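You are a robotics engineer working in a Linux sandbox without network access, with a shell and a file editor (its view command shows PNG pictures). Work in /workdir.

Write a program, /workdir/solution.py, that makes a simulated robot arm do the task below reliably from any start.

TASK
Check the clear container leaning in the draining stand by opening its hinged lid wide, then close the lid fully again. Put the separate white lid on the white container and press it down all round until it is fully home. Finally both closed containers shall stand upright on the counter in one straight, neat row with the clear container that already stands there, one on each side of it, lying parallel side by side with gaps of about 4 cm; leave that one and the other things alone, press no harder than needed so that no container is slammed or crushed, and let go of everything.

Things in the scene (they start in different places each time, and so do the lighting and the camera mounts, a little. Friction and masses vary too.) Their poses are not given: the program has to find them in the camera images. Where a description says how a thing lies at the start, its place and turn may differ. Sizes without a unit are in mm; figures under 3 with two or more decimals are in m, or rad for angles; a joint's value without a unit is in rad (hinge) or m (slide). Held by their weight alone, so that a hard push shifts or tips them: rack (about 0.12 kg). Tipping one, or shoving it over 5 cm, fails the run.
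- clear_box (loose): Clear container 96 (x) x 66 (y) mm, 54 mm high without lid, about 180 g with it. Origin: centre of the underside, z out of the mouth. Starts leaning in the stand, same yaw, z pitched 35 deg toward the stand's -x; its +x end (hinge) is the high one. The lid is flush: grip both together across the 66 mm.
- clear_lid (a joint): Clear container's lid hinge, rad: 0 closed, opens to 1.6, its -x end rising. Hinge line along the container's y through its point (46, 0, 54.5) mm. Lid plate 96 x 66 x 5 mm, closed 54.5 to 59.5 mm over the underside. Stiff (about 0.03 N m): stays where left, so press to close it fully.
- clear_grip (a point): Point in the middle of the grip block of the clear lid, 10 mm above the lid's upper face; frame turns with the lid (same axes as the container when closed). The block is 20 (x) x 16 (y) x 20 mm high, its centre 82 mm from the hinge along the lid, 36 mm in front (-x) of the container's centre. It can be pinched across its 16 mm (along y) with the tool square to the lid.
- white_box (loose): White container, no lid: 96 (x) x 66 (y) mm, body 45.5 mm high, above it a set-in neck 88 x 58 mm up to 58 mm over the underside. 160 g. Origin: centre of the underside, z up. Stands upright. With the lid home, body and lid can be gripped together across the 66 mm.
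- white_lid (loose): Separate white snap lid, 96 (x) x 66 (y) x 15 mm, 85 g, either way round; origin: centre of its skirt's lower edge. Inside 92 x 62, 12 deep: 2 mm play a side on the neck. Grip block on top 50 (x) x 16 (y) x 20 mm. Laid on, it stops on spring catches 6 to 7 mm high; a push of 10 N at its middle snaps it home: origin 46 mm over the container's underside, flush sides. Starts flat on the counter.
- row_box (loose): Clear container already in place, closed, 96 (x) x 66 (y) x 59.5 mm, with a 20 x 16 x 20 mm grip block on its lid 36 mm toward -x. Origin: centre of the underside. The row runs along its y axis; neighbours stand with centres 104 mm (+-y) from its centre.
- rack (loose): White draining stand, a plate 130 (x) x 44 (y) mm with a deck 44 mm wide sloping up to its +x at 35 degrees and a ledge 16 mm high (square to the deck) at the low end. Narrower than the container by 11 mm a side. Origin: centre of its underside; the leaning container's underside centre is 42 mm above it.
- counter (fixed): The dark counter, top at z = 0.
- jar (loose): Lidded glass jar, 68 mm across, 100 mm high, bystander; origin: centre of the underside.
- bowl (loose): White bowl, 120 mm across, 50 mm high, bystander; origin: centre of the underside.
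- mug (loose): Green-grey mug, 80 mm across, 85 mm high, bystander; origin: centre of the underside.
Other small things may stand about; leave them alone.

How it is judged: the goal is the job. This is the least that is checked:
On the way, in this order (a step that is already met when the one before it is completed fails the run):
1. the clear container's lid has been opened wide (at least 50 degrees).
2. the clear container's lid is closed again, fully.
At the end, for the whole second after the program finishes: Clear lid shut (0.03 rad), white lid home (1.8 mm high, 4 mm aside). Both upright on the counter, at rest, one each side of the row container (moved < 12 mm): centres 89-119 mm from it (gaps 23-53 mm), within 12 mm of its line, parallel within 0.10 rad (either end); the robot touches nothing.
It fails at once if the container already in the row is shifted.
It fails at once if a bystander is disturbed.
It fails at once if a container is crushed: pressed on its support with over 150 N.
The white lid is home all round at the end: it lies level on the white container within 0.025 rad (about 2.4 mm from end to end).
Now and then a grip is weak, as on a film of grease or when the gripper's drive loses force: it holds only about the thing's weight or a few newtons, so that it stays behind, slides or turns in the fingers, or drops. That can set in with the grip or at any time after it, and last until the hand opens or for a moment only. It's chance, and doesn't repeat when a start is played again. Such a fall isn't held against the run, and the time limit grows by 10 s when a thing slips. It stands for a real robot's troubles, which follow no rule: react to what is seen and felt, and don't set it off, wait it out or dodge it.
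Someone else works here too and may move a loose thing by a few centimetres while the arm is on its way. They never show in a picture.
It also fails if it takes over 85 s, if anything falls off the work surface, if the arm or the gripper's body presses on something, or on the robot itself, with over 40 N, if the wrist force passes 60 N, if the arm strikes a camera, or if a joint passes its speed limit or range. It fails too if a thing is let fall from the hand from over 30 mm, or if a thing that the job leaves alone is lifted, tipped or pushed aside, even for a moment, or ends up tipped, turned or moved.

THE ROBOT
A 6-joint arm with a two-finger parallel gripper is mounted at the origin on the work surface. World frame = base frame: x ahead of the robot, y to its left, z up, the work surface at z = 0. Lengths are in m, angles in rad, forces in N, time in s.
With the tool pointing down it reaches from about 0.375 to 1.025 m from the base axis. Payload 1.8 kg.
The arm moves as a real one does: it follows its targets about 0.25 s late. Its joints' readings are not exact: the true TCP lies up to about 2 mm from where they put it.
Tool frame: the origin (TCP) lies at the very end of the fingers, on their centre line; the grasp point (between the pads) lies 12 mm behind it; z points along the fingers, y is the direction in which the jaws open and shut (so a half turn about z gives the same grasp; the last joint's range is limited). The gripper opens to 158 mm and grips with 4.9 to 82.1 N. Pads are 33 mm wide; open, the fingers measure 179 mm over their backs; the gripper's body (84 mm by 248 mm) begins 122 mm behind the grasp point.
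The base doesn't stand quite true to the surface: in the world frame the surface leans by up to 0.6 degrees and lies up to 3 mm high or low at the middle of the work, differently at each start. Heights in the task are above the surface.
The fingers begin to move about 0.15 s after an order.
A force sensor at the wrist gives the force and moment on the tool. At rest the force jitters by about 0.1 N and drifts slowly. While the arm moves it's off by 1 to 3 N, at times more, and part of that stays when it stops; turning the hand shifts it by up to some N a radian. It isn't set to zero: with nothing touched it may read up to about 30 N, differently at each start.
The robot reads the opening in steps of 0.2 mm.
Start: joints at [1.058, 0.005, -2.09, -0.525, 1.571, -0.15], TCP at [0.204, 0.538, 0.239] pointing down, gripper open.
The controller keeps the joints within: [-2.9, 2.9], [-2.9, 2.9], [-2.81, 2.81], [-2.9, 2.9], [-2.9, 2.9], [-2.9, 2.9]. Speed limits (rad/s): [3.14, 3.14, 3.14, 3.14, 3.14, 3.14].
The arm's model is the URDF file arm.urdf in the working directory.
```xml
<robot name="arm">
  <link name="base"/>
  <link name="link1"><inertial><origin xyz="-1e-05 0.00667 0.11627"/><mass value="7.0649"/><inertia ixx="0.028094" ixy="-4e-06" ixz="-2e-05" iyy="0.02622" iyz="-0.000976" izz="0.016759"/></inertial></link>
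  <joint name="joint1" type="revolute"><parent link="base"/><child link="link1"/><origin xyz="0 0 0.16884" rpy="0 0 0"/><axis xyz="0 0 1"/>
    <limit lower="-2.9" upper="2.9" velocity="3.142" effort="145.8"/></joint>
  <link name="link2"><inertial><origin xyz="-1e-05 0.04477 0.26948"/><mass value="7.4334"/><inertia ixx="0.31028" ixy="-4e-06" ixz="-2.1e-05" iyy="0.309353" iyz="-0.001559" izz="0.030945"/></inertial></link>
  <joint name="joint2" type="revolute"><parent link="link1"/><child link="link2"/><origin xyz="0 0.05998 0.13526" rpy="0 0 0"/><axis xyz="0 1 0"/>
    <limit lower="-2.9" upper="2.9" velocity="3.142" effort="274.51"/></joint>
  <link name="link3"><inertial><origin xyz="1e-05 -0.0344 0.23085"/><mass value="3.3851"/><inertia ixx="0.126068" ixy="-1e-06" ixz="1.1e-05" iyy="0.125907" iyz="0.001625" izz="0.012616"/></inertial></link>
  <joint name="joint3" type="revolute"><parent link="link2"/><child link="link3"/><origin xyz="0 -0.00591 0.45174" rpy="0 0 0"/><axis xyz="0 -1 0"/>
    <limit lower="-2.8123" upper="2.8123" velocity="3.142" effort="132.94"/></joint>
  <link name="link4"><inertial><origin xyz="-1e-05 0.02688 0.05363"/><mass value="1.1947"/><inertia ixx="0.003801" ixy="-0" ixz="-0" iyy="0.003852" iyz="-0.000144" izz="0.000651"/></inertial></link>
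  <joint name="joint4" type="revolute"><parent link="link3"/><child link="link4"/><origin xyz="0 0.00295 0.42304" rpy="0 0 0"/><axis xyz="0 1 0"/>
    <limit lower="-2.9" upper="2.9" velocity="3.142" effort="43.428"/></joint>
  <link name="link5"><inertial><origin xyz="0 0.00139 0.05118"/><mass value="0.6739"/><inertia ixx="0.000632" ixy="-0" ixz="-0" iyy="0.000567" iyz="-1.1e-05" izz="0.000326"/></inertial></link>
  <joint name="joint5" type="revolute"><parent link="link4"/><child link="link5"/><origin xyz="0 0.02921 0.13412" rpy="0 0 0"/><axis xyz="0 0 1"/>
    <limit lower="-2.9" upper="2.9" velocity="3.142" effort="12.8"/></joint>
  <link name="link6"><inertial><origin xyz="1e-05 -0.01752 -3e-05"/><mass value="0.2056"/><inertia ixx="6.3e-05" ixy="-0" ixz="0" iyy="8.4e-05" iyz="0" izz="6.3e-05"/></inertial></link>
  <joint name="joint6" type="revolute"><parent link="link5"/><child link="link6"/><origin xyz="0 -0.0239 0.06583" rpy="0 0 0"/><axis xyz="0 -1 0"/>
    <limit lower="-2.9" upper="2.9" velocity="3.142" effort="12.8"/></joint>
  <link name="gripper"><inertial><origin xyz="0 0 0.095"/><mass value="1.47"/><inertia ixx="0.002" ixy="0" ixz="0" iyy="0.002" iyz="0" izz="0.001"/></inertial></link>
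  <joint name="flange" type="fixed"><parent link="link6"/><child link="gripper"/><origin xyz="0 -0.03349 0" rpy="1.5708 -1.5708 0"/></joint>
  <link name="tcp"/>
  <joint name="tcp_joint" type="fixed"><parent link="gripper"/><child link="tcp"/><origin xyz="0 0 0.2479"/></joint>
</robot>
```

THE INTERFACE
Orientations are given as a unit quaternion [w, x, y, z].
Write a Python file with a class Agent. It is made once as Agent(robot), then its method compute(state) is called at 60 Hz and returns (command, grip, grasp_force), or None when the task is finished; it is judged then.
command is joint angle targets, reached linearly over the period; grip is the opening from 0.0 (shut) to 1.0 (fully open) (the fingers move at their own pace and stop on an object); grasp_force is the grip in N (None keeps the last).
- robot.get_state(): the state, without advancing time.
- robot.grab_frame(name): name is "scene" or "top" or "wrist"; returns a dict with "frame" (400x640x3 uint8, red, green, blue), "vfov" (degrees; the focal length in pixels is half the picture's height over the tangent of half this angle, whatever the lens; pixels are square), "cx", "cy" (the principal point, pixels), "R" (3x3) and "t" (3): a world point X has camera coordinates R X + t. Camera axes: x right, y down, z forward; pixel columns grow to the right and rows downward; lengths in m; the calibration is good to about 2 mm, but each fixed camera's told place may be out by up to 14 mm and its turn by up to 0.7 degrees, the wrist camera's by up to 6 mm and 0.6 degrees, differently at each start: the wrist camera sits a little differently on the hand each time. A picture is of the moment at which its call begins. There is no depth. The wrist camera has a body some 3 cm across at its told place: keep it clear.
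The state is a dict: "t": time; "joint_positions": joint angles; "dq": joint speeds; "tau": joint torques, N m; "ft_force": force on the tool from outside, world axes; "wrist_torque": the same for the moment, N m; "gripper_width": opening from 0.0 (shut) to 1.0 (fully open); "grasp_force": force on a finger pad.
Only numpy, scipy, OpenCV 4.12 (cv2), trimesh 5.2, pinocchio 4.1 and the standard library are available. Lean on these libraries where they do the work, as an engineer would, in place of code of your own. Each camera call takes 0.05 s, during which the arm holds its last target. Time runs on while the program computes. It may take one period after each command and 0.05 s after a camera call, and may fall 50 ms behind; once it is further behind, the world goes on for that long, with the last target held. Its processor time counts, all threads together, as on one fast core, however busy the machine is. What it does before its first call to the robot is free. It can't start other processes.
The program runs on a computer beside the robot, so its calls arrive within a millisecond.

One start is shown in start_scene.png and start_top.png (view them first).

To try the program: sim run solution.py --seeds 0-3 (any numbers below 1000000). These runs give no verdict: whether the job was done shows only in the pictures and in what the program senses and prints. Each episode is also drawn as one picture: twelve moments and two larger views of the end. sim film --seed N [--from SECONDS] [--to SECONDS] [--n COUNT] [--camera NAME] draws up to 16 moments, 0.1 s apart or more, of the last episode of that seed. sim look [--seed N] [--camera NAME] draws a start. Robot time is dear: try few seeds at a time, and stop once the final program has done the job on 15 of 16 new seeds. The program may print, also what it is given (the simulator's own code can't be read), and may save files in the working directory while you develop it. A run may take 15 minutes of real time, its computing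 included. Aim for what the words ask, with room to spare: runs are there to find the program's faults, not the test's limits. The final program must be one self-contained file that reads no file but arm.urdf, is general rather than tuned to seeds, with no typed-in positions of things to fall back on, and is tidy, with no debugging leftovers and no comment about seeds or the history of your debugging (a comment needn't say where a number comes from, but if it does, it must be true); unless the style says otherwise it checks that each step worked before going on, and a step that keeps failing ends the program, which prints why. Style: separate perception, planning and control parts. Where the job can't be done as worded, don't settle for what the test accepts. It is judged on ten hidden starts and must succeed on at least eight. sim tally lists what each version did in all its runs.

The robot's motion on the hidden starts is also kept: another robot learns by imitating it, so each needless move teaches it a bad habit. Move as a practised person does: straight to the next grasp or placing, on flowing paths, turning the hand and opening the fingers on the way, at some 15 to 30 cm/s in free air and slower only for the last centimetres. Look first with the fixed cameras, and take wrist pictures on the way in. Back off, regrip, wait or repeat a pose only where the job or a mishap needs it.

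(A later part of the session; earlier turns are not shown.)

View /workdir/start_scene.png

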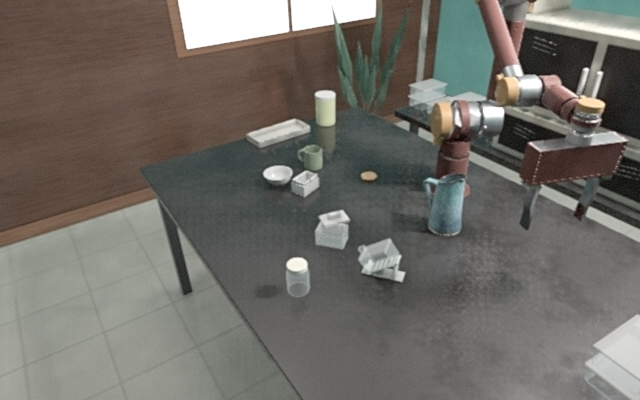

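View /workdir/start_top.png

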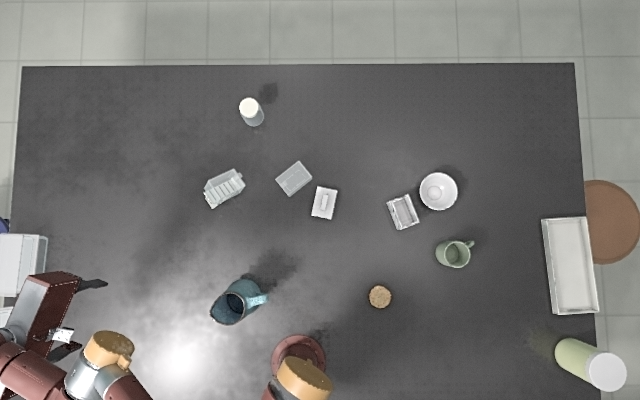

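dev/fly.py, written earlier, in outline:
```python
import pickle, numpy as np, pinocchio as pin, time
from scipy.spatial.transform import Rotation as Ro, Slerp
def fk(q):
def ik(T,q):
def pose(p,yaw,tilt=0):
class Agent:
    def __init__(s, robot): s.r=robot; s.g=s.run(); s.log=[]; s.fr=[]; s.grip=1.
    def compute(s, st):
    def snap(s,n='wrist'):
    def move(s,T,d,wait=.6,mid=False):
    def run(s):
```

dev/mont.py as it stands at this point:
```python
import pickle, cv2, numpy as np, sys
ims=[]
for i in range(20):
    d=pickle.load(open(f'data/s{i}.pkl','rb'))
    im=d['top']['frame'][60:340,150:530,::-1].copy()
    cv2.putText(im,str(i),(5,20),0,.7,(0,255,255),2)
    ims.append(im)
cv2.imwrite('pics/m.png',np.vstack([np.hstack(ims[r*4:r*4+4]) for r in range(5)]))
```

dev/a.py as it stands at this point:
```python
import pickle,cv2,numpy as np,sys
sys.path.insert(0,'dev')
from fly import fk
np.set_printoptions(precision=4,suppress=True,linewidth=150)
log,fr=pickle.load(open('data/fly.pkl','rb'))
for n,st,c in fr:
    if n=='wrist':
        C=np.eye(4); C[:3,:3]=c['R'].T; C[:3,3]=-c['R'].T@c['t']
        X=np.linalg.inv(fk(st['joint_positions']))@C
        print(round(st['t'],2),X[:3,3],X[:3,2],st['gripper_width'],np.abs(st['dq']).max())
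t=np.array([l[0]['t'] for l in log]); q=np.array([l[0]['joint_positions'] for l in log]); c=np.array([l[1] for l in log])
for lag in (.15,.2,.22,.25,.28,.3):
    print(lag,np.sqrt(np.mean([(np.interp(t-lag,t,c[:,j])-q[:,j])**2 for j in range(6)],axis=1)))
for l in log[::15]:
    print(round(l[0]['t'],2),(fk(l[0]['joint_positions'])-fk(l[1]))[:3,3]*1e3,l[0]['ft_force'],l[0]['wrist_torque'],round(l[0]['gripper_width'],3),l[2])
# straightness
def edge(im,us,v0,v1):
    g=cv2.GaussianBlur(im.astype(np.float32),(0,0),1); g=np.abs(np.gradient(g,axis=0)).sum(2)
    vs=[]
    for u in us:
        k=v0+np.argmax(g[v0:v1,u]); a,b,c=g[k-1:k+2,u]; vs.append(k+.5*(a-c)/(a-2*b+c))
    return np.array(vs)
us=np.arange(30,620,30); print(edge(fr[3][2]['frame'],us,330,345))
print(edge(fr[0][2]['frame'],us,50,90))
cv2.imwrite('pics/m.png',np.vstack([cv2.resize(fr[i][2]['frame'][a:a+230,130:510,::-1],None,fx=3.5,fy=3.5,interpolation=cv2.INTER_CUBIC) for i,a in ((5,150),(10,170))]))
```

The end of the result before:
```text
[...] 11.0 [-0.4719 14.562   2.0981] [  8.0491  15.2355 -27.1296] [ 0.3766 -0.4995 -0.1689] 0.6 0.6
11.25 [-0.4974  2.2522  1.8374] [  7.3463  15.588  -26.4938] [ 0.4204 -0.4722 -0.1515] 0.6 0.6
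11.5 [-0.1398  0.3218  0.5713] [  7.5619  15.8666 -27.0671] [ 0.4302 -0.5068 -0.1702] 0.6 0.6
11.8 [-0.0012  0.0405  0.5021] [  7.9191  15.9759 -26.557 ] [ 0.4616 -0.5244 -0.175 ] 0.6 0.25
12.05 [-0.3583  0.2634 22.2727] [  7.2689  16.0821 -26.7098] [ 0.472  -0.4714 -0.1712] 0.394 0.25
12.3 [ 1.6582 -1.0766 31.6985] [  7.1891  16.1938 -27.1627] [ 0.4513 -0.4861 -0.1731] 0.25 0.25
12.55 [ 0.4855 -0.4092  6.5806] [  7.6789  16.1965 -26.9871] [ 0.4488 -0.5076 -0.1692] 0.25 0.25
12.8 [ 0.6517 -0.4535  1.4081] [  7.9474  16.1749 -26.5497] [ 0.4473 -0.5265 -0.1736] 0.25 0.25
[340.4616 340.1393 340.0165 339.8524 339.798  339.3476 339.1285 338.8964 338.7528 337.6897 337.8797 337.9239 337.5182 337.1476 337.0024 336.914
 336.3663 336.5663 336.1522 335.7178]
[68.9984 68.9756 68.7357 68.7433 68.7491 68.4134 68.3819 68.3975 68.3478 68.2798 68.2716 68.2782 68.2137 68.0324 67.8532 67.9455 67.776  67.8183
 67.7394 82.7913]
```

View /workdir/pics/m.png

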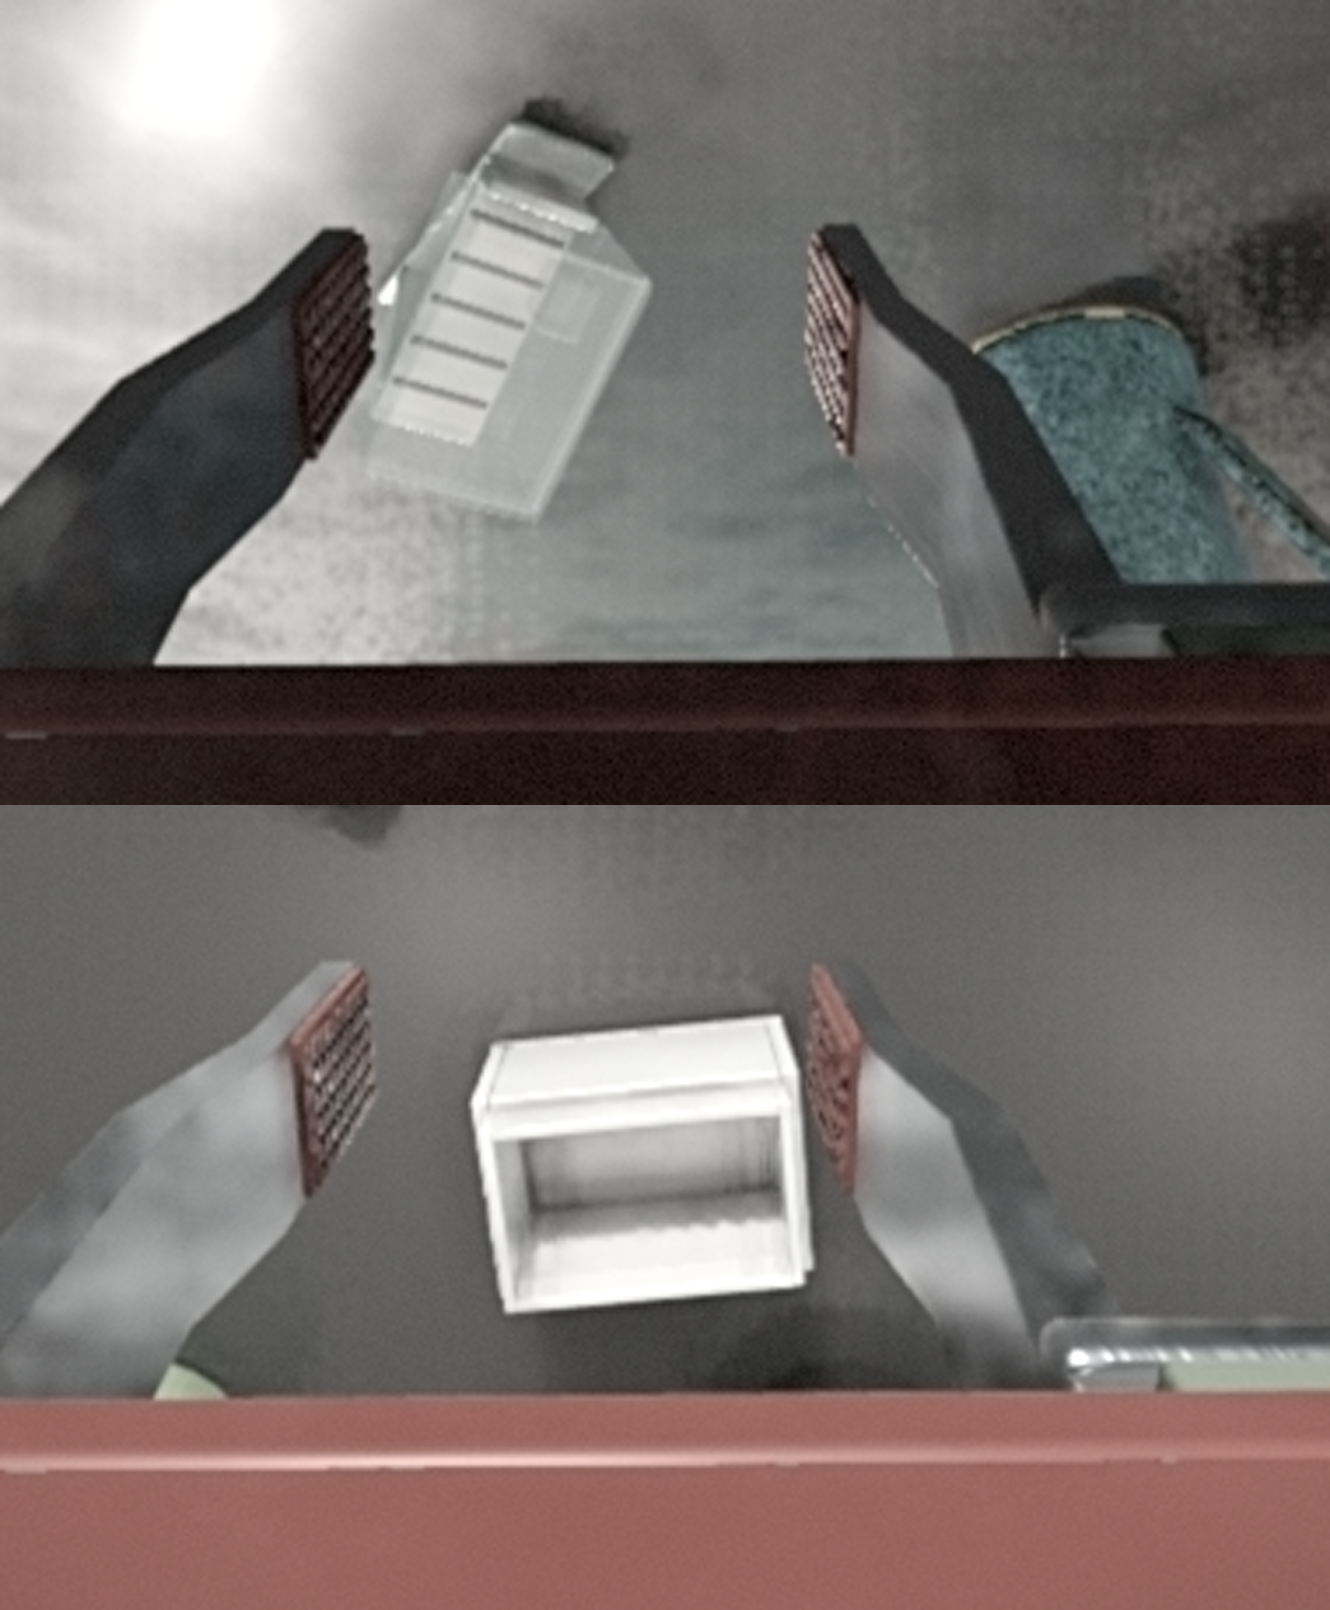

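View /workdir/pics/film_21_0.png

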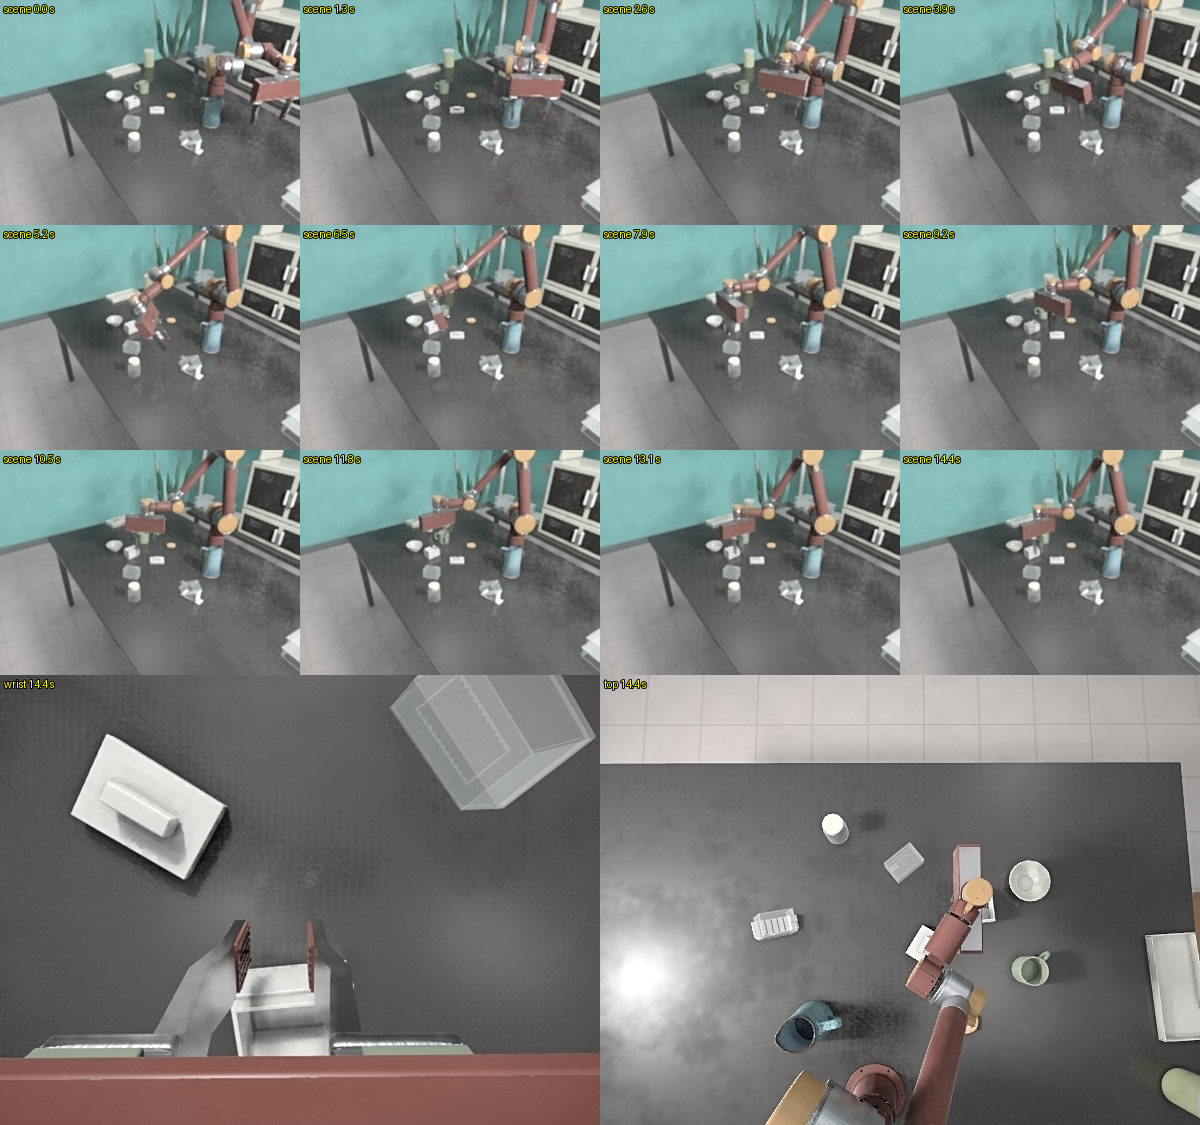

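```bash
cd /workdir; cat > dev/b.py <<'E'
import pickle,cv2,numpy as np,sys
from scipy.optimize import least_squares
from scipy.signal import lsim
rows=[]
for i in (0,2,5,9,13,16):
    im=pickle.load(open(f'data/s{i}.pkl','rb'))['wrist']['frame']
    f=im.astype(np.float32); red=(f[...,0]-f[...,1])/(f.sum(2)/3+20)
    r=np.repeat(np.clip(red*600+40,0,255).astype(np.uint8)[...,None],3,2)
    cs=[x[200:300,a:a+80] for x in (im[...,::-1],r) for a in (130,370)]
    rows.append(cv2.resize(np.hstack(cs),None,fx=3,fy=3,interpolation=cv2.INTER_CUBIC))
cv2.imwrite('pics/m.png',np.hstack([np.vstack(rows[:3]),np.vstack(rows[3:])]))
log,fr=pickle.load(open('data/fly.pkl','rb'))
t=np.array([l[0]['t'] for l in log]); q=np.array([l[0]['joint_positions'] for l in log]); c=np.array([l[1] for l in log])
tt=np.arange(0,t[-1],1/240)
for j in range(6):
    def res(p):
        u=np.interp(tt-p[0],t+1/60,c[:,j])-c[0,j]
        y=lsim(([1],np.polymul([p[1],1],[p[2],1])),u,tt)[1]+c[0,j]
        return np.interp(t,tt,y)-q[:,j]
    r=least_squares(res,[.1,.1,.03],bounds=(0.001,1)); print(j,r.x.round(3),np.std(r.fun))
print(np.std(q[-15:],0))
E
python3 dev/b.py
```

View /workdir/pics/m.png

```text
0 [0.114 0.126 0.001] 0.0005200263266874506
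1 [0.089 0.077 0.077] 0.0030239848088468566
2 [0.077 0.119 0.049] 0.0032347310030105755
3 [0.108 0.144 0.001] 0.0027870771607049916
4 [0.094 0.155 0.001] 0.000616289766577303
5 [0.05  0.118 0.074] 0.0008971165647981132
[1.80734796e-05 4.62062220e-04 4.36943909e-04 8.89672714e-04
 1.75838105e-05 1.34505279e-05]
```

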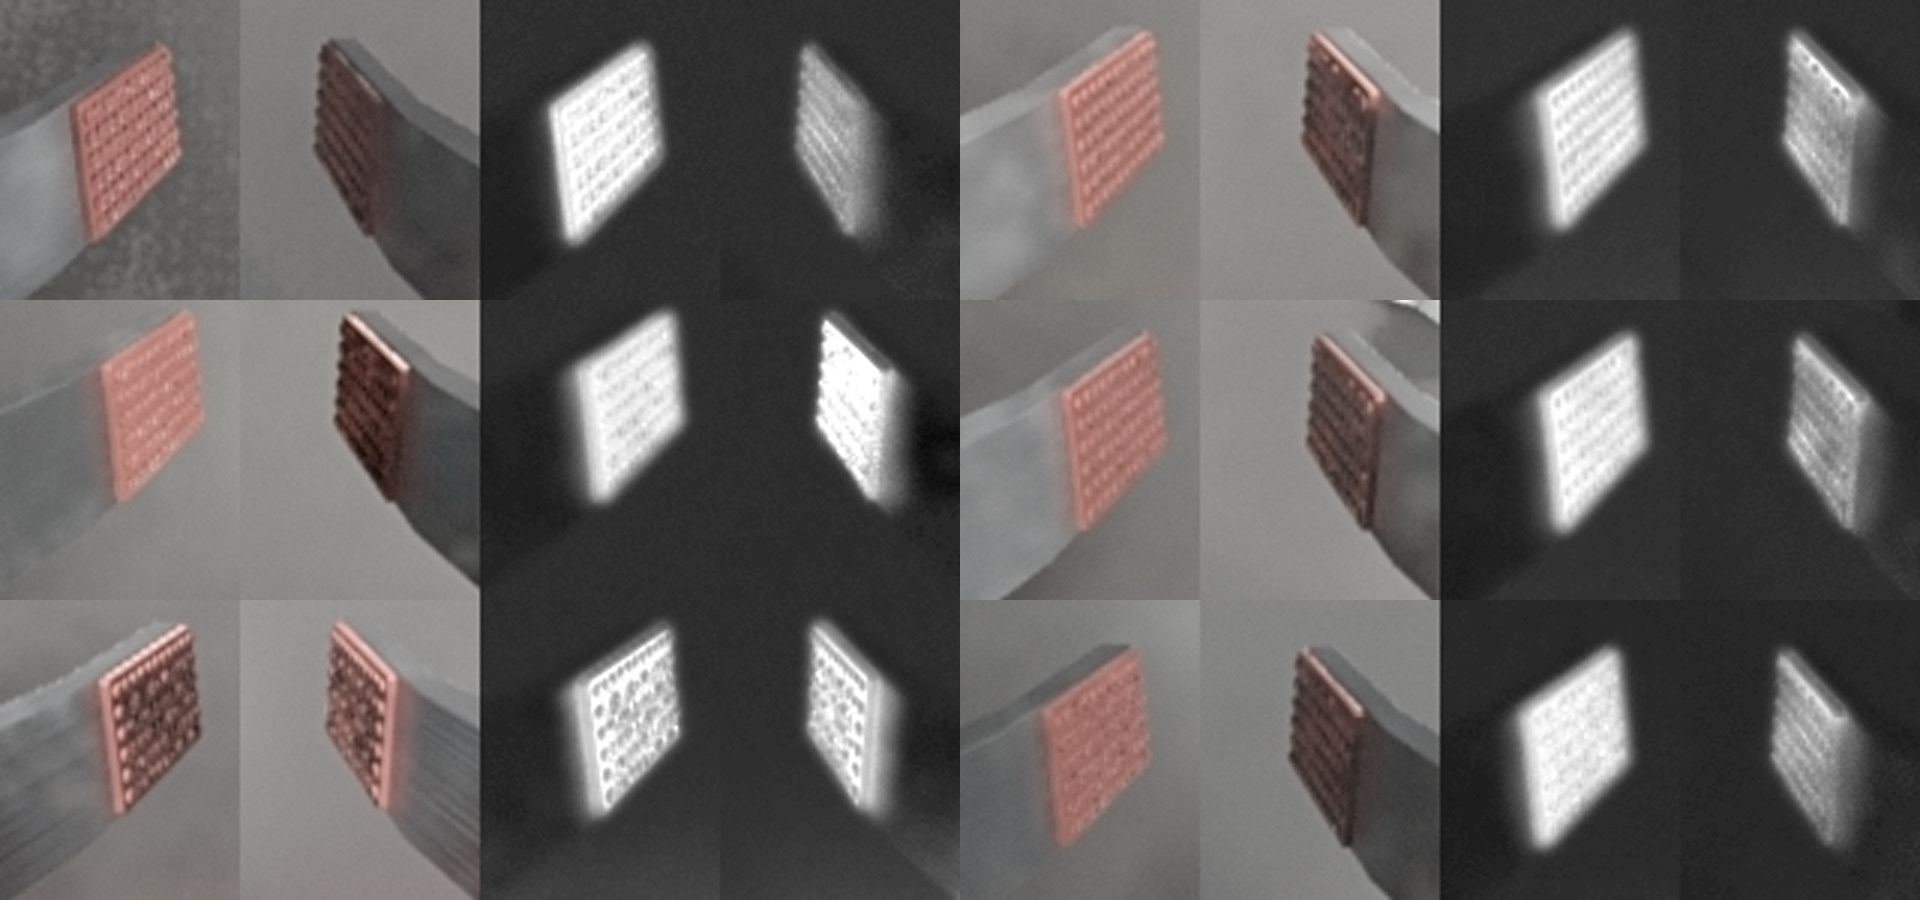

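```bash
cd /workdir; cat > dev/p1.py <<'E'
"""Check the clear container, close the white one and stand both in the row.

Perception  Shapes are unions of convex solids whose outlines are fitted to image edges.
            One Kalman filter holds the poses, the cameras' mounting errors and the counter.
Control     The hand follows a sum of overlapping smooth strokes, so that goals can be
            corrected in flight.
Planning    Geometry of grasps, paths and places, and the sequence of checked steps.
"""
from functools import lru_cache
from itertools import product

import cv2
import numpy as np
import pinocchio as pin
from scipy.optimize import linear_sum_assignment
from scipy.spatial.transform import Rotation

cv2.setNumThreads(1)

MM = 1e-3

# ======================================================================================
# Geometry and the things' dimensions
# ======================================================================================

LEAN = np.radians(35)
HINGE = np.array([46, 0, 54.5]) * MM
JAW_RANGE = 0.158
ROW_PITCH = 0.104
LID_HOME = 0.046


def frame(position=(0, 0, 0), yaw=0.0, pitch=0.0, roll=0.0):
    """A homogeneous transform with the rotation Rz(yaw) Ry(pitch) Rx(roll)."""
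    out = np.eye(4)
    out[:3, :3] = pin.rpy.rpyToMatrix(float(roll), float(pitch), float(yaw))
    out[:3, 3] = position
    return out


def inverse(pose):
    out = np.eye(4)
    out[:3, :3] = pose[:3, :3].T
    out[:3, 3] = -out[:3, :3] @ pose[:3, 3]
    return out


def apply(pose, points):
    return points @ pose[:3, :3].T + pose[:3, 3]


def nudged(pose, delta):
    """The pose shifted by delta[:3] and turned about its own origin by delta[3:]."""
    out = pose.copy()
    out[:3, :3] = pin.exp3(np.array(delta[3:])) @ pose[:3, :3]
    out[:3, 3] += delta[:3]
    return out


def heading(pose):
    return np.arctan2(pose[1, 0], pose[0, 0])


def wrap(angle, period=2 * np.pi):
    return (angle + period / 2) % period - period / 2


def cuboid(x, y, z):
    """Corners of a cuboid given by three ranges in mm; a single number is a centred size."""
    spans = [(-s / 2, s / 2) if np.isscalar(s) else s for s in (x, y, z)]
    return np.array(list(product(*spans))) * MM


def turned(*rings):
    """Vertices of a convex round solid through (diameter, height) rings in mm."""
    a = np.linspace(0, 2 * np.pi, 20, endpoint=False)
    return np.vstack([np.c_[d / 2 * np.cos(a), d / 2 * np.sin(a), np.full(len(a), z)]
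                      for d, z in rings]) * MM


def hinge_turn(angle):
    """Motion of the clear lid in its container's frame."""
    return frame(HINGE, pitch=angle) @ frame(-HINGE)


class Shape:
    """Convex solids as vertex arrays. Edges of solid parts show through the clear ones."""

    def __init__(self, solid=(), clear=()):
        self.solid, self.clear = list(solid), list(clear)
        self.parts = self.solid + self.clear
        self.vertices = np.vstack(self.parts)


IN_STAND = frame((0, 0, 0.042), pitch=-LEAN)
ON_DECK = [cuboid((-52, 48), 44, (-4, 0)), cuboid((-52, -48), 44, (0, 16))]
STAND = Shape([cuboid(130, 44, (0, 5))] + [apply(IN_STAND, part) for part in ON_DECK])
WHITE_BOX = Shape([cuboid(96, 66, (0, 45.5)), cuboid(88, 58, (45.5, 58))])
WHITE_LID = Shape([cuboid(96, 66, (0, 15)), cuboid(50, 16, (15, 35))])
WHITE_SHUT = Shape([cuboid(96, 66, (0, 61)), cuboid(50, 16, (61, 81))])
JAR = Shape([turned((68, 88), (68, 100))], [turned((66, 0), (66, 88))])
BOWL = Shape([turned((50, 0), (100, 25), (120, 50))])
MUG = Shape([turned((76, 0), (80, 85)), cuboid((38, 66), 10, (25, 72))])


@lru_cache(maxsize=None)
def clear_shape(angle=0.0, in_stand=False):
    """A clear container with its lid at the given angle, with or without the stand under it."""
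    block = cuboid((-46, -26), 16, (59.5, 79.5))
    if angle == 0:
        clear = [cuboid(96, 66, (0, 59.5)), block]
    else:
        lid = [cuboid(96, 66, (54.5, 59.5)), block]
        clear = [cuboid(96, 66, (0, 54))] + [apply(hinge_turn(angle), part) for part in lid]
    stand = [apply(inverse(IN_STAND), part) for part in STAND.parts] if in_stand else []
    return Shape(stand, clear)


def pad_shape(opening):
    half = opening / 2 / MM
    return Shape([cuboid(33, (s * half, s * (half + 2)), (-33, 0)) for s in (-1, 1)])


def hand_parts(opening):
    """Fingers and gripper body in the tool frame."""
    half = opening / 2 / MM
    parts = [cuboid(84, 248, (-170, -134))]
    for s in (-1, 1):
        parts.append(cuboid(33, (s * half, s * (half + 10.5)), (-35, 0)))
        parts.append(cuboid(40, (s * half, s * (half + 17)), (-134, -35)))
    return parts


# ======================================================================================
# Perception
# ======================================================================================

class View:
    """One picture with its told calibration and the hand's state at that moment."""

    DIRECTIONS = 16

    def __init__(self, name, shot, tool, opening):
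        self.name, self.tool, self.opening = name, tool, opening
        self.colour = shot["frame"]
        self.size = np.array(self.colour.shape[1::-1])
        self.focal = self.size[1] / 2 / np.tan(np.radians(shot["vfov"]) / 2)
        self.centre = np.array([shot["cx"], shot["cy"]]) - 0.5
        told = np.eye(4)
        told[:3, :3], told[:3, 3] = shot["R"], shot["t"]
        self.told = inverse(told)
        self.use_channel(cv2.cvtColor(self.colour, cv2.COLOR_RGB2GRAY))

    def use_channel(self, image):
        self.image = cv2.GaussianBlur(image.astype(np.float32), (0, 0), 0.7)
        self.gradient = cv2.merge([cv2.Sobel(self.image, cv2.CV_32F, 1, 0, scale=1 / 8),
                                   cv2.Sobel(self.image, cv2.CV_32F, 0, 1, scale=1 / 8)])

    def project(self, points):
        return points[..., :2] / np.maximum(points[..., 2:], 0.01) * self.focal + self.centre

    def mask(self, parts, margin=0):
        """Pixels covered by convex parts given in camera coordinates."""
        out = np.zeros(self.size[::-1], np.uint8)
        for part in parts:
            if part[:, 2].min() > 0.02:
                hull = cv2.convexHull(np.round(self.project(part) * 8).astype(np.int32))
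                cv2.fillConvexPoly(out, hull, 1, shift=3)
                if margin:
                    cv2.polylines(out, [hull], True, 1, 2 * margin, shift=3)
        return out

    def covered(self, mask, pixels):
        """Whether pixels lie on the mask or too near the picture's border."""
        inside = np.clip(pixels, 3, self.size - 4)
        at = np.round(inside).astype(int)
        return (mask[at[:, 1], at[:, 0]] > 0) | (inside != pixels).any(1)

    def outline(self, shape, pose, spacing):
        """Points of the shape's outline (in its own frame) and their outward image normals."""
        parts = [apply(pose, part) for part in shape.parts]
        starts, ends, is_solid = [], [], []
        for k, (part, seen) in enumerate(zip(shape.parts, parts)):
            hull = cv2.convexHull(self.project(seen).astype(np.float32), returnPoints=False)[:, 0]
            starts.append(part[hull])
            ends.append(part[np.roll(hull, -1)])
            is_solid.append(np.full(len(hull), k < len(shape.solid)))
        starts, ends, is_solid = map(np.concatenate, (starts, ends, is_solid))
        along = self.project(apply(pose, ends)) - self.project(apply(pose, starts))
        length = np.linalg.norm(along, axis=1) + 1e-9
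        counts = np.minimum(np.round(length / spacing), 60).astype(int)
        edge = np.repeat(np.arange(len(counts)), counts)
        share = (np.arange(len(edge)) - (np.cumsum(counts) - counts)[edge] + 0.5) / counts[edge]
        points = starts[edge] + share[:, None] * (ends - starts)[edge]
        normals = (np.c_[along[:, 1], -along[:, 0]] / length[:, None])[edge]
        pixels = self.project(apply(pose, points))
        solids, everything = self.mask(parts[:len(shape.solid)]), self.mask(parts)
        keep = np.ones(len(points), bool)
        for step in (1.6, 3.5):
            beyond = pixels + step * normals
            keep &= ~np.where(is_solid[edge], self.covered(solids, beyond),
                              self.covered(everything, beyond))
        return points[keep], normals[keep]

    def find_edges(self, pixels, normals, reach):
        """Offsets along the normals to the best bright-to-dark step, and where there is one."""
        steps = np.arange(-reach - 1, reach + 1.01, 0.5)
        at = (pixels[:, None] + steps[:, None] * normals[:, None]).astype(np.float32)
        tangents = (normals[:, None, ::-1] * [1, -1]).astype(np.float32)
        gradient = sum(cv2.remap(self.gradient, at + k * tangents, None, cv2.INTER_LINEAR)
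                       for k in (-1, 0, 1)) / 3
        fall = -(gradient * normals[:, None]).sum(2)
        across = np.abs((gradient * tangents).sum(2))[:, 1:-1]
        before, here, after = fall[:, :-2], fall[:, 1:-1], fall[:, 2:]
        peak = (here >= before) & (here > after) & (here > 2.0) & (here > 1.5 * across)
        merit = peak * np.abs(here) * np.exp(-0.5 * (steps[1:-1] / reach) ** 2)
        pick = np.arange(len(pixels)), merit.argmax(1)
        bend = np.minimum(before[pick] - 2 * here[pick] + after[pick], -1e-6)
        offset = steps[1:-1][pick[1]] + 0.25 * (before[pick] - after[pick]) / bend
        return np.where(peak[pick], offset, 0.0), peak[pick]

    def edge_maps(self, blocked, slack):
        """For each outward direction, how well each pixel's surroundings serve as an outline."""
        strength, angle = cv2.cartToPolar(-self.gradient[..., 0], -self.gradient[..., 1])
        strength = (255 * strength ** 2 / (strength ** 2 + 36)).astype(np.uint8)
        direction = (np.round(angle * (self.DIRECTIONS / 2 / np.pi)).astype(np.uint8)
                     % self.DIRECTIONS)
        kernel = np.ones((2 * slack + 1,) * 2, np.uint8)
        exact = [cv2.dilate(strength * (direction == k), kernel) for k in range(self.DIRECTIONS)]
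        maps = np.array([np.maximum(exact[k], np.maximum(exact[k - 1], exact[k + 1 - len(exact)])
                                    // 4 * 3) for k in range(self.DIRECTIONS)])
        hidden = blocked > 0
        hidden[[0, -1]] = hidden[:, [0, -1]] = True
        maps[:, hidden] = 80
        return maps

    def score_shifts(self, maps, shape, pose, shifts, spacing):
        """Outline support, 0 to 1, for the shape at each shift (camera axes) of a pose."""
        points, normals = self.outline(shape, pose, spacing)
        if len(points) < 8:
            return np.zeros(len(shifts))
        direction = np.round(np.arctan2(normals[:, 1], normals[:, 0])
                             * self.DIRECTIONS / 2 / np.pi).astype(int) % self.DIRECTIONS
        seen, shifts = apply(pose, points).astype(np.float32), shifts.astype(np.float32)
        scale = np.float32(self.focal) / np.maximum(seen[:, 2] + shifts[:, 2:], 0.01)
        u, v = (np.clip((seen[:, k] + shifts[:, k:k + 1]) * scale + np.float32(self.centre[k] + 0.5),
                        0, self.size[k] - 1).astype(np.int32) for k in (0, 1))
        return maps[direction, v, u].mean(1) / 255


class Fit:
    """A shape's pose in the camera, refined on image edges under a Gaussian prior."""

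    EDGE_NOISE = 1.0      # px, generous because errors along one edge are not independent

    def __init__(self, view, shape, prior_pose, prior_cov, blocked, start=None, reach=4):
        self.shift, self.cov = np.zeros(6), prior_cov
        self.support, self.count, self.share_seen, self.surprise = 0.0, 0, 0.0, 0.0
        if start is not None:
            self.shift = np.r_[start[:3, 3] - prior_pose[:3, 3],
                               pin.log3(start[:3, :3] @ prior_pose[:3, :3].T)]
        self.pose = nudged(prior_pose, self.shift)
        if self.pose[2, 3] < 0.1:
            return
        prior_info = np.linalg.inv(prior_cov)
        spacing = 3 if view.name == "wrist" else 2
        for window in (reach, 2.5, 2):
            points, normals = view.outline(shape, self.pose, spacing)
            pixels = view.project(apply(self.pose, points))
            free = ~view.covered(blocked, pixels)
            if free.sum() < 12:
                return
            points, normals, pixels = points[free], normals[free], pixels[free]
            offset, found = view.find_edges(pixels, normals, window)
            target = pixels + offset[:, None] * normals
            for tolerance in (window, window / 2, window / 3):
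                seen = apply(self.pose, points)
                miss = ((target - view.project(seen)) * normals).sum(1)
                slope = np.c_[normals, -(normals * seen[:, :2]).sum(1) / seen[:, 2]]
                slope *= view.focal / seen[:, 2:]
                jacobian = np.c_[slope, np.cross(seen - self.pose[:3, 3], slope)]
                weight = found / (1 + (miss / tolerance) ** 2) ** 2 / self.EDGE_NOISE ** 2
                self.cov = np.linalg.inv(prior_info + jacobian.T @ (weight[:, None] * jacobian))
                self.shift = self.shift + self.cov @ (jacobian.T @ (weight * miss)
                                                      - prior_info @ self.shift)
                self.pose = nudged(prior_pose, self.shift)
        self.count = len(points)
        self.support = float(np.mean(found * np.exp(-0.5 * (miss / 0.9) ** 2)))
        self.share_seen = len(points) * spacing / perimeter(view, shape, self.pose)
        self.surprise = float(self.shift @ prior_info @ self.shift)


def perimeter(view, shape, pose):
    pixels = view.project(apply(pose, shape.vertices)).astype(np.float32)
    return cv2.arcLength(cv2.convexHull(pixels), True)
E
cat > dev/t1.py <<'E'
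import sys,pickle; sys.path.insert(0,'dev')
from p1 import *
from fly import fk
np.set_printoptions(precision=2,suppress=True,linewidth=150)
import time
R=[];ims=[]
for i in range(20):
    d=pickle.load(open(f'data/s{i}.pkl','rb')); tool=fk(d['state']['joint_positions'])
    v=View('wrist',d['wrist'],tool,.158); f=v.colour.astype(np.float32)
    v.use_channel(300*(f[...,0]-f[...,1])/(f.mean(2)+20))
    X=inverse(v.told)@tool
    A=np.eye(6); A[:3,3:]=-pin.skew(X[:3,3]); cov=A@np.diag([.004]*3+[.007]*3)**2@A.T
    t=time.time(); F=Fit(v,pad_shape(.158),X,cov,v.mask([]),reach=10); F=Fit(v,pad_shape(.158),X,cov,v.mask([]),start=F.pose)
    print(i,F.shift*1e3,round(F.support,2),F.count,np.sqrt(np.diag(F.cov))*1e3,round(time.time()-t,4)); R.append(F.shift*1e3)
    im=cv2.resize(v.colour[...,::-1],None,fx=5,fy=5,interpolation=cv2.INTER_CUBIC)
    p,n=v.outline(pad_shape(.158),F.pose,3)
    for u in v.project(apply(F.pose,p)): cv2.circle(im,tuple(((u+.5)*5).astype(int)),2,(0,255,0),-1)
    ims.append(np.hstack([im[1000:1480,700:1050],im[1000:1480,1900:2200]]))
print(np.mean(R,0),np.std(R,0))
cv2.imwrite('pics/m.png',np.vstack([np.hstack(ims[:3]),np.hstack(ims[8:11])]))
E
python3 dev/t1.py
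```

View /workdir/pics/m.png

```text
0 [-1.07  3.21 -6.45 -1.91 -0.89  6.2 ] 0.46 98 [0.2  0.29 0.53 6.32 5.88 3.31] 0.0144
1 [ 1.12  2.31 -4.02 -1.87  1.84 -1.31] 0.5 96 [0.2  0.36 0.44 6.37 5.8  3.7 ] 0.006
2 [-0.07 -1.89 -9.11  0.74  0.15  3.99] 0.49 98 [0.17 0.3  0.34 6.24 6.04 3.23] 0.0063
3 [ 0.1  -1.34 -5.9   0.1  -0.89 -3.01] 0.47 97 [0.18 0.4  0.46 6.38 5.66 3.8 ] 0.0062
4 [ 1.88  1.22 -1.78 -0.87  1.67 -1.63] 0.44 96 [0.22 0.33 0.53 6.35 5.89 3.36] 0.0063
5 [ 1.53  0.83 -0.93 -0.71  0.82  4.15] 0.44 96 [0.17 0.27 0.52 6.24 6.11 3.22] 0.0061
6 [ 1.14  0.16 -6.19 -0.76  2.29  3.73] 0.46 97 [0.2  0.35 0.42 6.36 5.88 3.63] 0.0075
7 [-1.07 -0.47 -3.23 -0.33 -1.45 -3.42] 0.42 97 [0.22 0.34 0.5  6.35 5.94 3.46] 0.0058
8 [-0.92  2.58 -2.98 -2.21 -3.34 -9.37] 0.46 96 [0.19 0.33 0.44 6.28 5.75 3.74] 0.0067
9 [ 3.29  1.99 -3.19 -0.9   3.35  5.49] 0.45 96 [0.2  0.27 0.46 6.26 5.93 3.27] 0.0077
10 [ 1.92  3.89 -5.26 -3.18  0.27 -9.11] 0.48 97 [0.19 0.3  0.41 6.3  6.02 3.39] 0.0064
11 [-2.55  2.46 -2.7  -1.94 -0.17  1.94] 0.51 97 [0.15 0.3  0.44 6.36 5.76 3.26] 0.0061
12 [-0.18  1.01 -6.46 -1.57  1.54 11.31] 0.43 97 [0.2  0.26 0.49 6.23 5.97 3.15] 0.006
13 [ 4.26  2.36 -4.62 -1.59  4.63  5.95] 0.43 96 [0.2  0.27 0.47 6.23 6.02 3.24] 0.0063
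14 [ -2.8    1.55 -10.95  -2.34  -3.92   3.54] 0.48 98 [0.17 0.28 0.45 6.32 5.88 3.09] 0.0061
15 [ 1.64  1.22 -2.43 -0.27 -0.22 -2.46] 0.43 96 [0.22 0.41 0.48 6.37 6.03 3.89] 0.0097
16 [ 0.3   3.4  -5.3  -2.68 -1.52 -2.54] 0.49 97 [0.19 0.35 0.44 6.35 5.81 3.94] 0.006
17 [-0.39 -0.46 -6.37 -0.74 -0.11  0.64] 0.45 97 [0.2  0.25 0.43 6.22 5.95 2.98] 0.0059
18 [ 2.    1.83 -5.91 -1.95  0.52 -1.01] 0.43 97 [0.2  0.33 0.46 6.32 5.93 3.29] 0.0072
19 [-2.62 -2.06 -3.14  0.5  -0.92 -0.79] 0.47 95 [0.18 0.34 0.47 6.33 5.72 3.28] 0.0069
[ 0.38  1.19 -4.85 -1.22  0.18  0.61] [1.86 1.68 2.4  1.04 2.   4.99]
```

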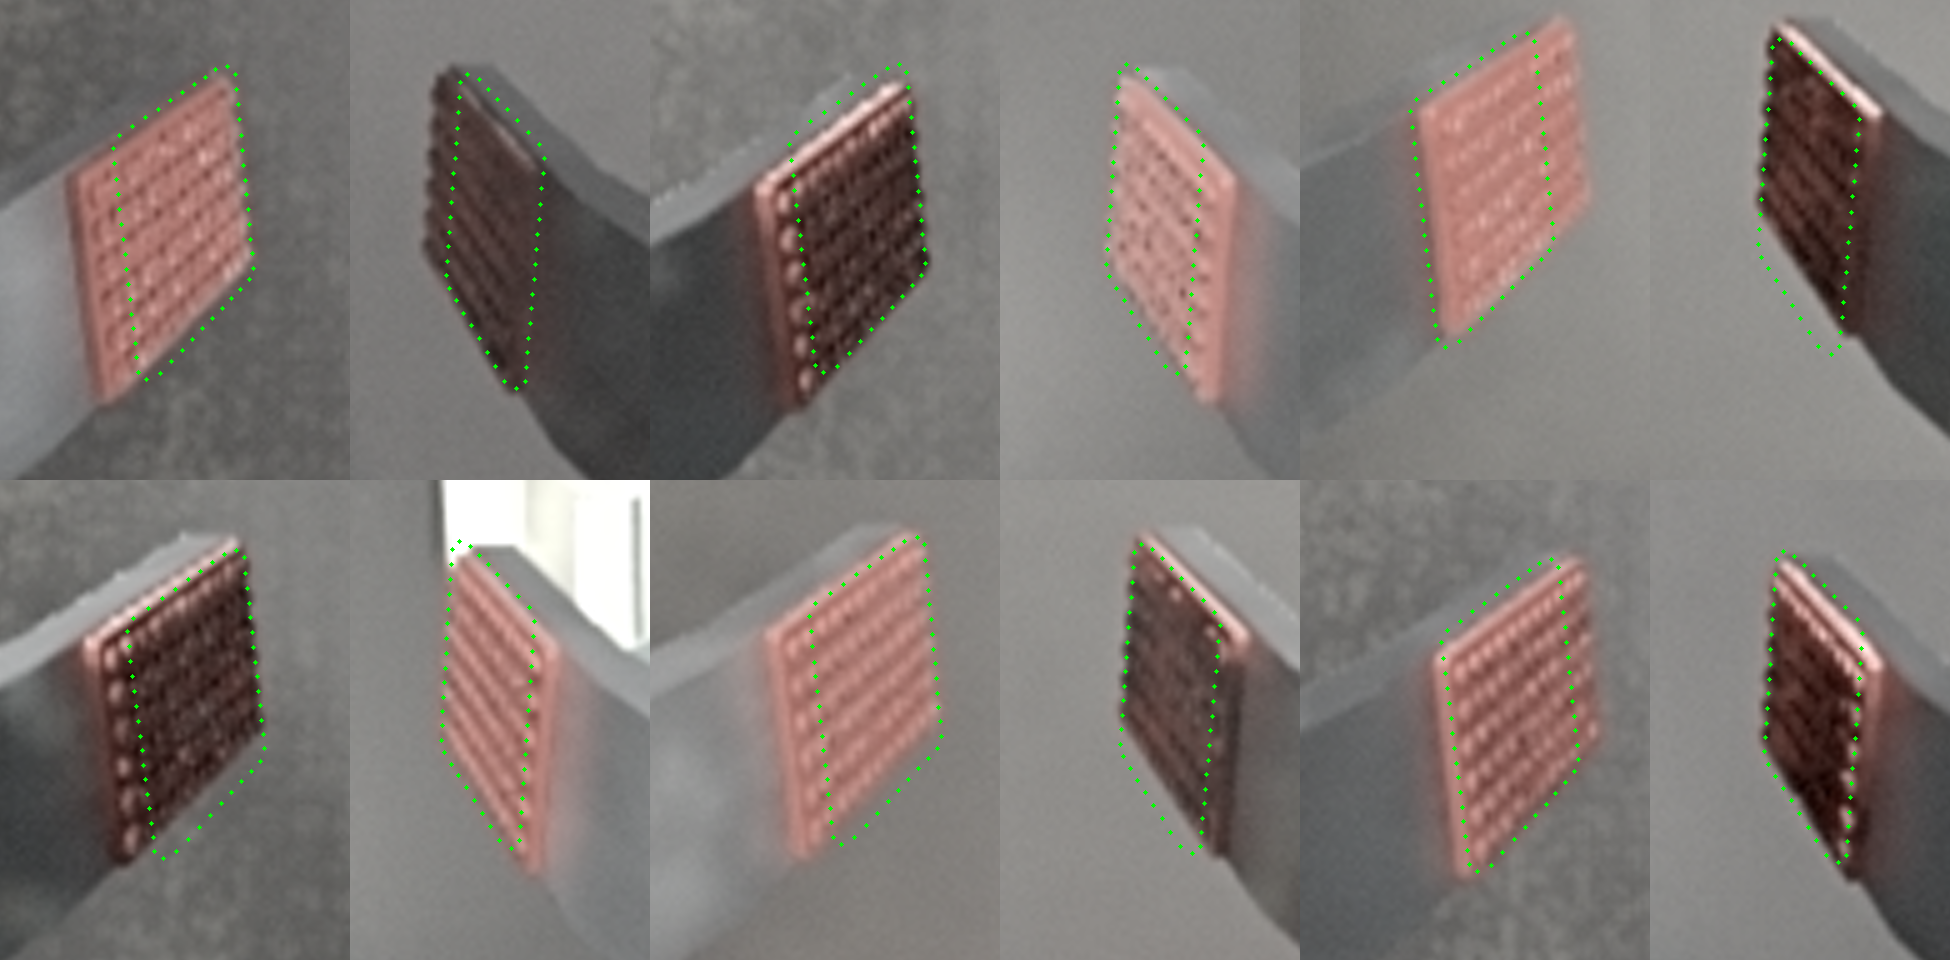

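```bash
cd /workdir; cat > dev/t1.py <<'E'
import sys,pickle; sys.path.insert(0,'dev')
from p1 import *
from fly import fk
from scipy.optimize import minimize
np.set_printoptions(precision=2,suppress=True,linewidth=150)
V=[]
for i in range(20):
    d=pickle.load(open(f'data/s{i}.pkl','rb')); tool=fk(d['state']['joint_positions'])
    v=View('wrist',d['wrist'],tool,.158); f=v.colour.astype(np.float32)
    v.use_channel(300*(f[...,0]-f[...,1])/(f.mean(2)+20)); V.append(v)
def run(p):
    sh=Shape([cuboid(p[0],(s*(79+p[1]),s*(79+p[1]+p[2])),(-p[3],-p[4])) for s in (-1,1)]); R=[]
    for v in V:
        X=inverse(v.told)@v.tool
        A=np.eye(6); A[:3,3:]=-pin.skew(X[:3,3]); cov=A@np.diag([.004]*3+[.007]*3)**2@A.T
        F=Fit(v,sh,X,cov,v.mask([]),reach=10); F=Fit(v,sh,X,cov,v.mask([]),start=F.pose)
        R.append(np.r_[F.shift*1e3,F.support*100])
    return np.array(R)
def cost(p):
    R=run(p); return -R[:,6].mean()+.5*R[:,2].mean()**2
r=minimize(cost,[31,0,2,43,0],method='Nelder-Mead',options=dict(maxfev=200,initial_simplex=np.array([31,0,2,43,0])+np.vstack([np.zeros(5),np.eye(5)*1.5])))
print(r.x); R=run(r.x); print(R,R.mean(0),R.std(0))
E
python3 dev/t1.py
```

```text
[28.29  1.11  2.83 44.48  0.5 ]
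[[ -3.56   2.01   1.3   -0.59  -1.66   2.9   79.31]
 [  1.5    4.6   -0.73  -2.14  -2.79  -3.68  77.33]
 [  1.83  -5.5    2.04   2.94   6.74   4.43  67.64]
 [  0.27   1.54  -2.64  -0.11  -2.3    0.87  85.72]
 [  1.87   4.49   1.31  -1.66   1.31   2.9   78.96]
 [  0.64  -1.11   3.47   1.3    1.02  -3.54  87.1 ]
 [  1.86   0.86  -1.89  -0.44  -9.23 -11.62  85.52]
 [ -1.63   2.15   0.85  -1.21   5.08  -8.51  88.42]
 [ -1.47   2.1    0.87  -0.13  -0.95   6.33  89.39]
 [  2.84   0.27   0.48  -0.18   8.16  -3.27  78.94]
 [  2.87   4.62   3.09  -1.66   4.79  -1.98  70.15]
 [ -3.92   3.51   2.85  -0.66  -2.49  -3.46  84.14]
 [ -0.73  -1.41  -2.03   1.12   2.32   4.43  71.69]
 [  3.79   0.56  -0.69  -0.28   8.09  -0.81  79.92]
 [ -5.26   0.74  -2.69  -1.2   -0.78  -1.48  73.27]
 [  1.29   3.38   1.99  -2.43   1.56  -2.97  78.25]
 [ -0.43   4.52  -0.74  -2.65   3.74  -3.96  71.69]
 [ -0.36  -2.15  -2.79   0.91  -4.96   7.5   86.81]
 [  1.47   4.53  -1.94  -2.31   6.12  -2.75  75.1 ]
 [ -2.62   1.02  -0.22   0.22  -1.53   3.41  80.84]] [ 0.01  1.54  0.09 -0.56  1.11 -0.76 79.51] [2.4  2.61 1.97 1.39 4.47 4.73 6.33]
```

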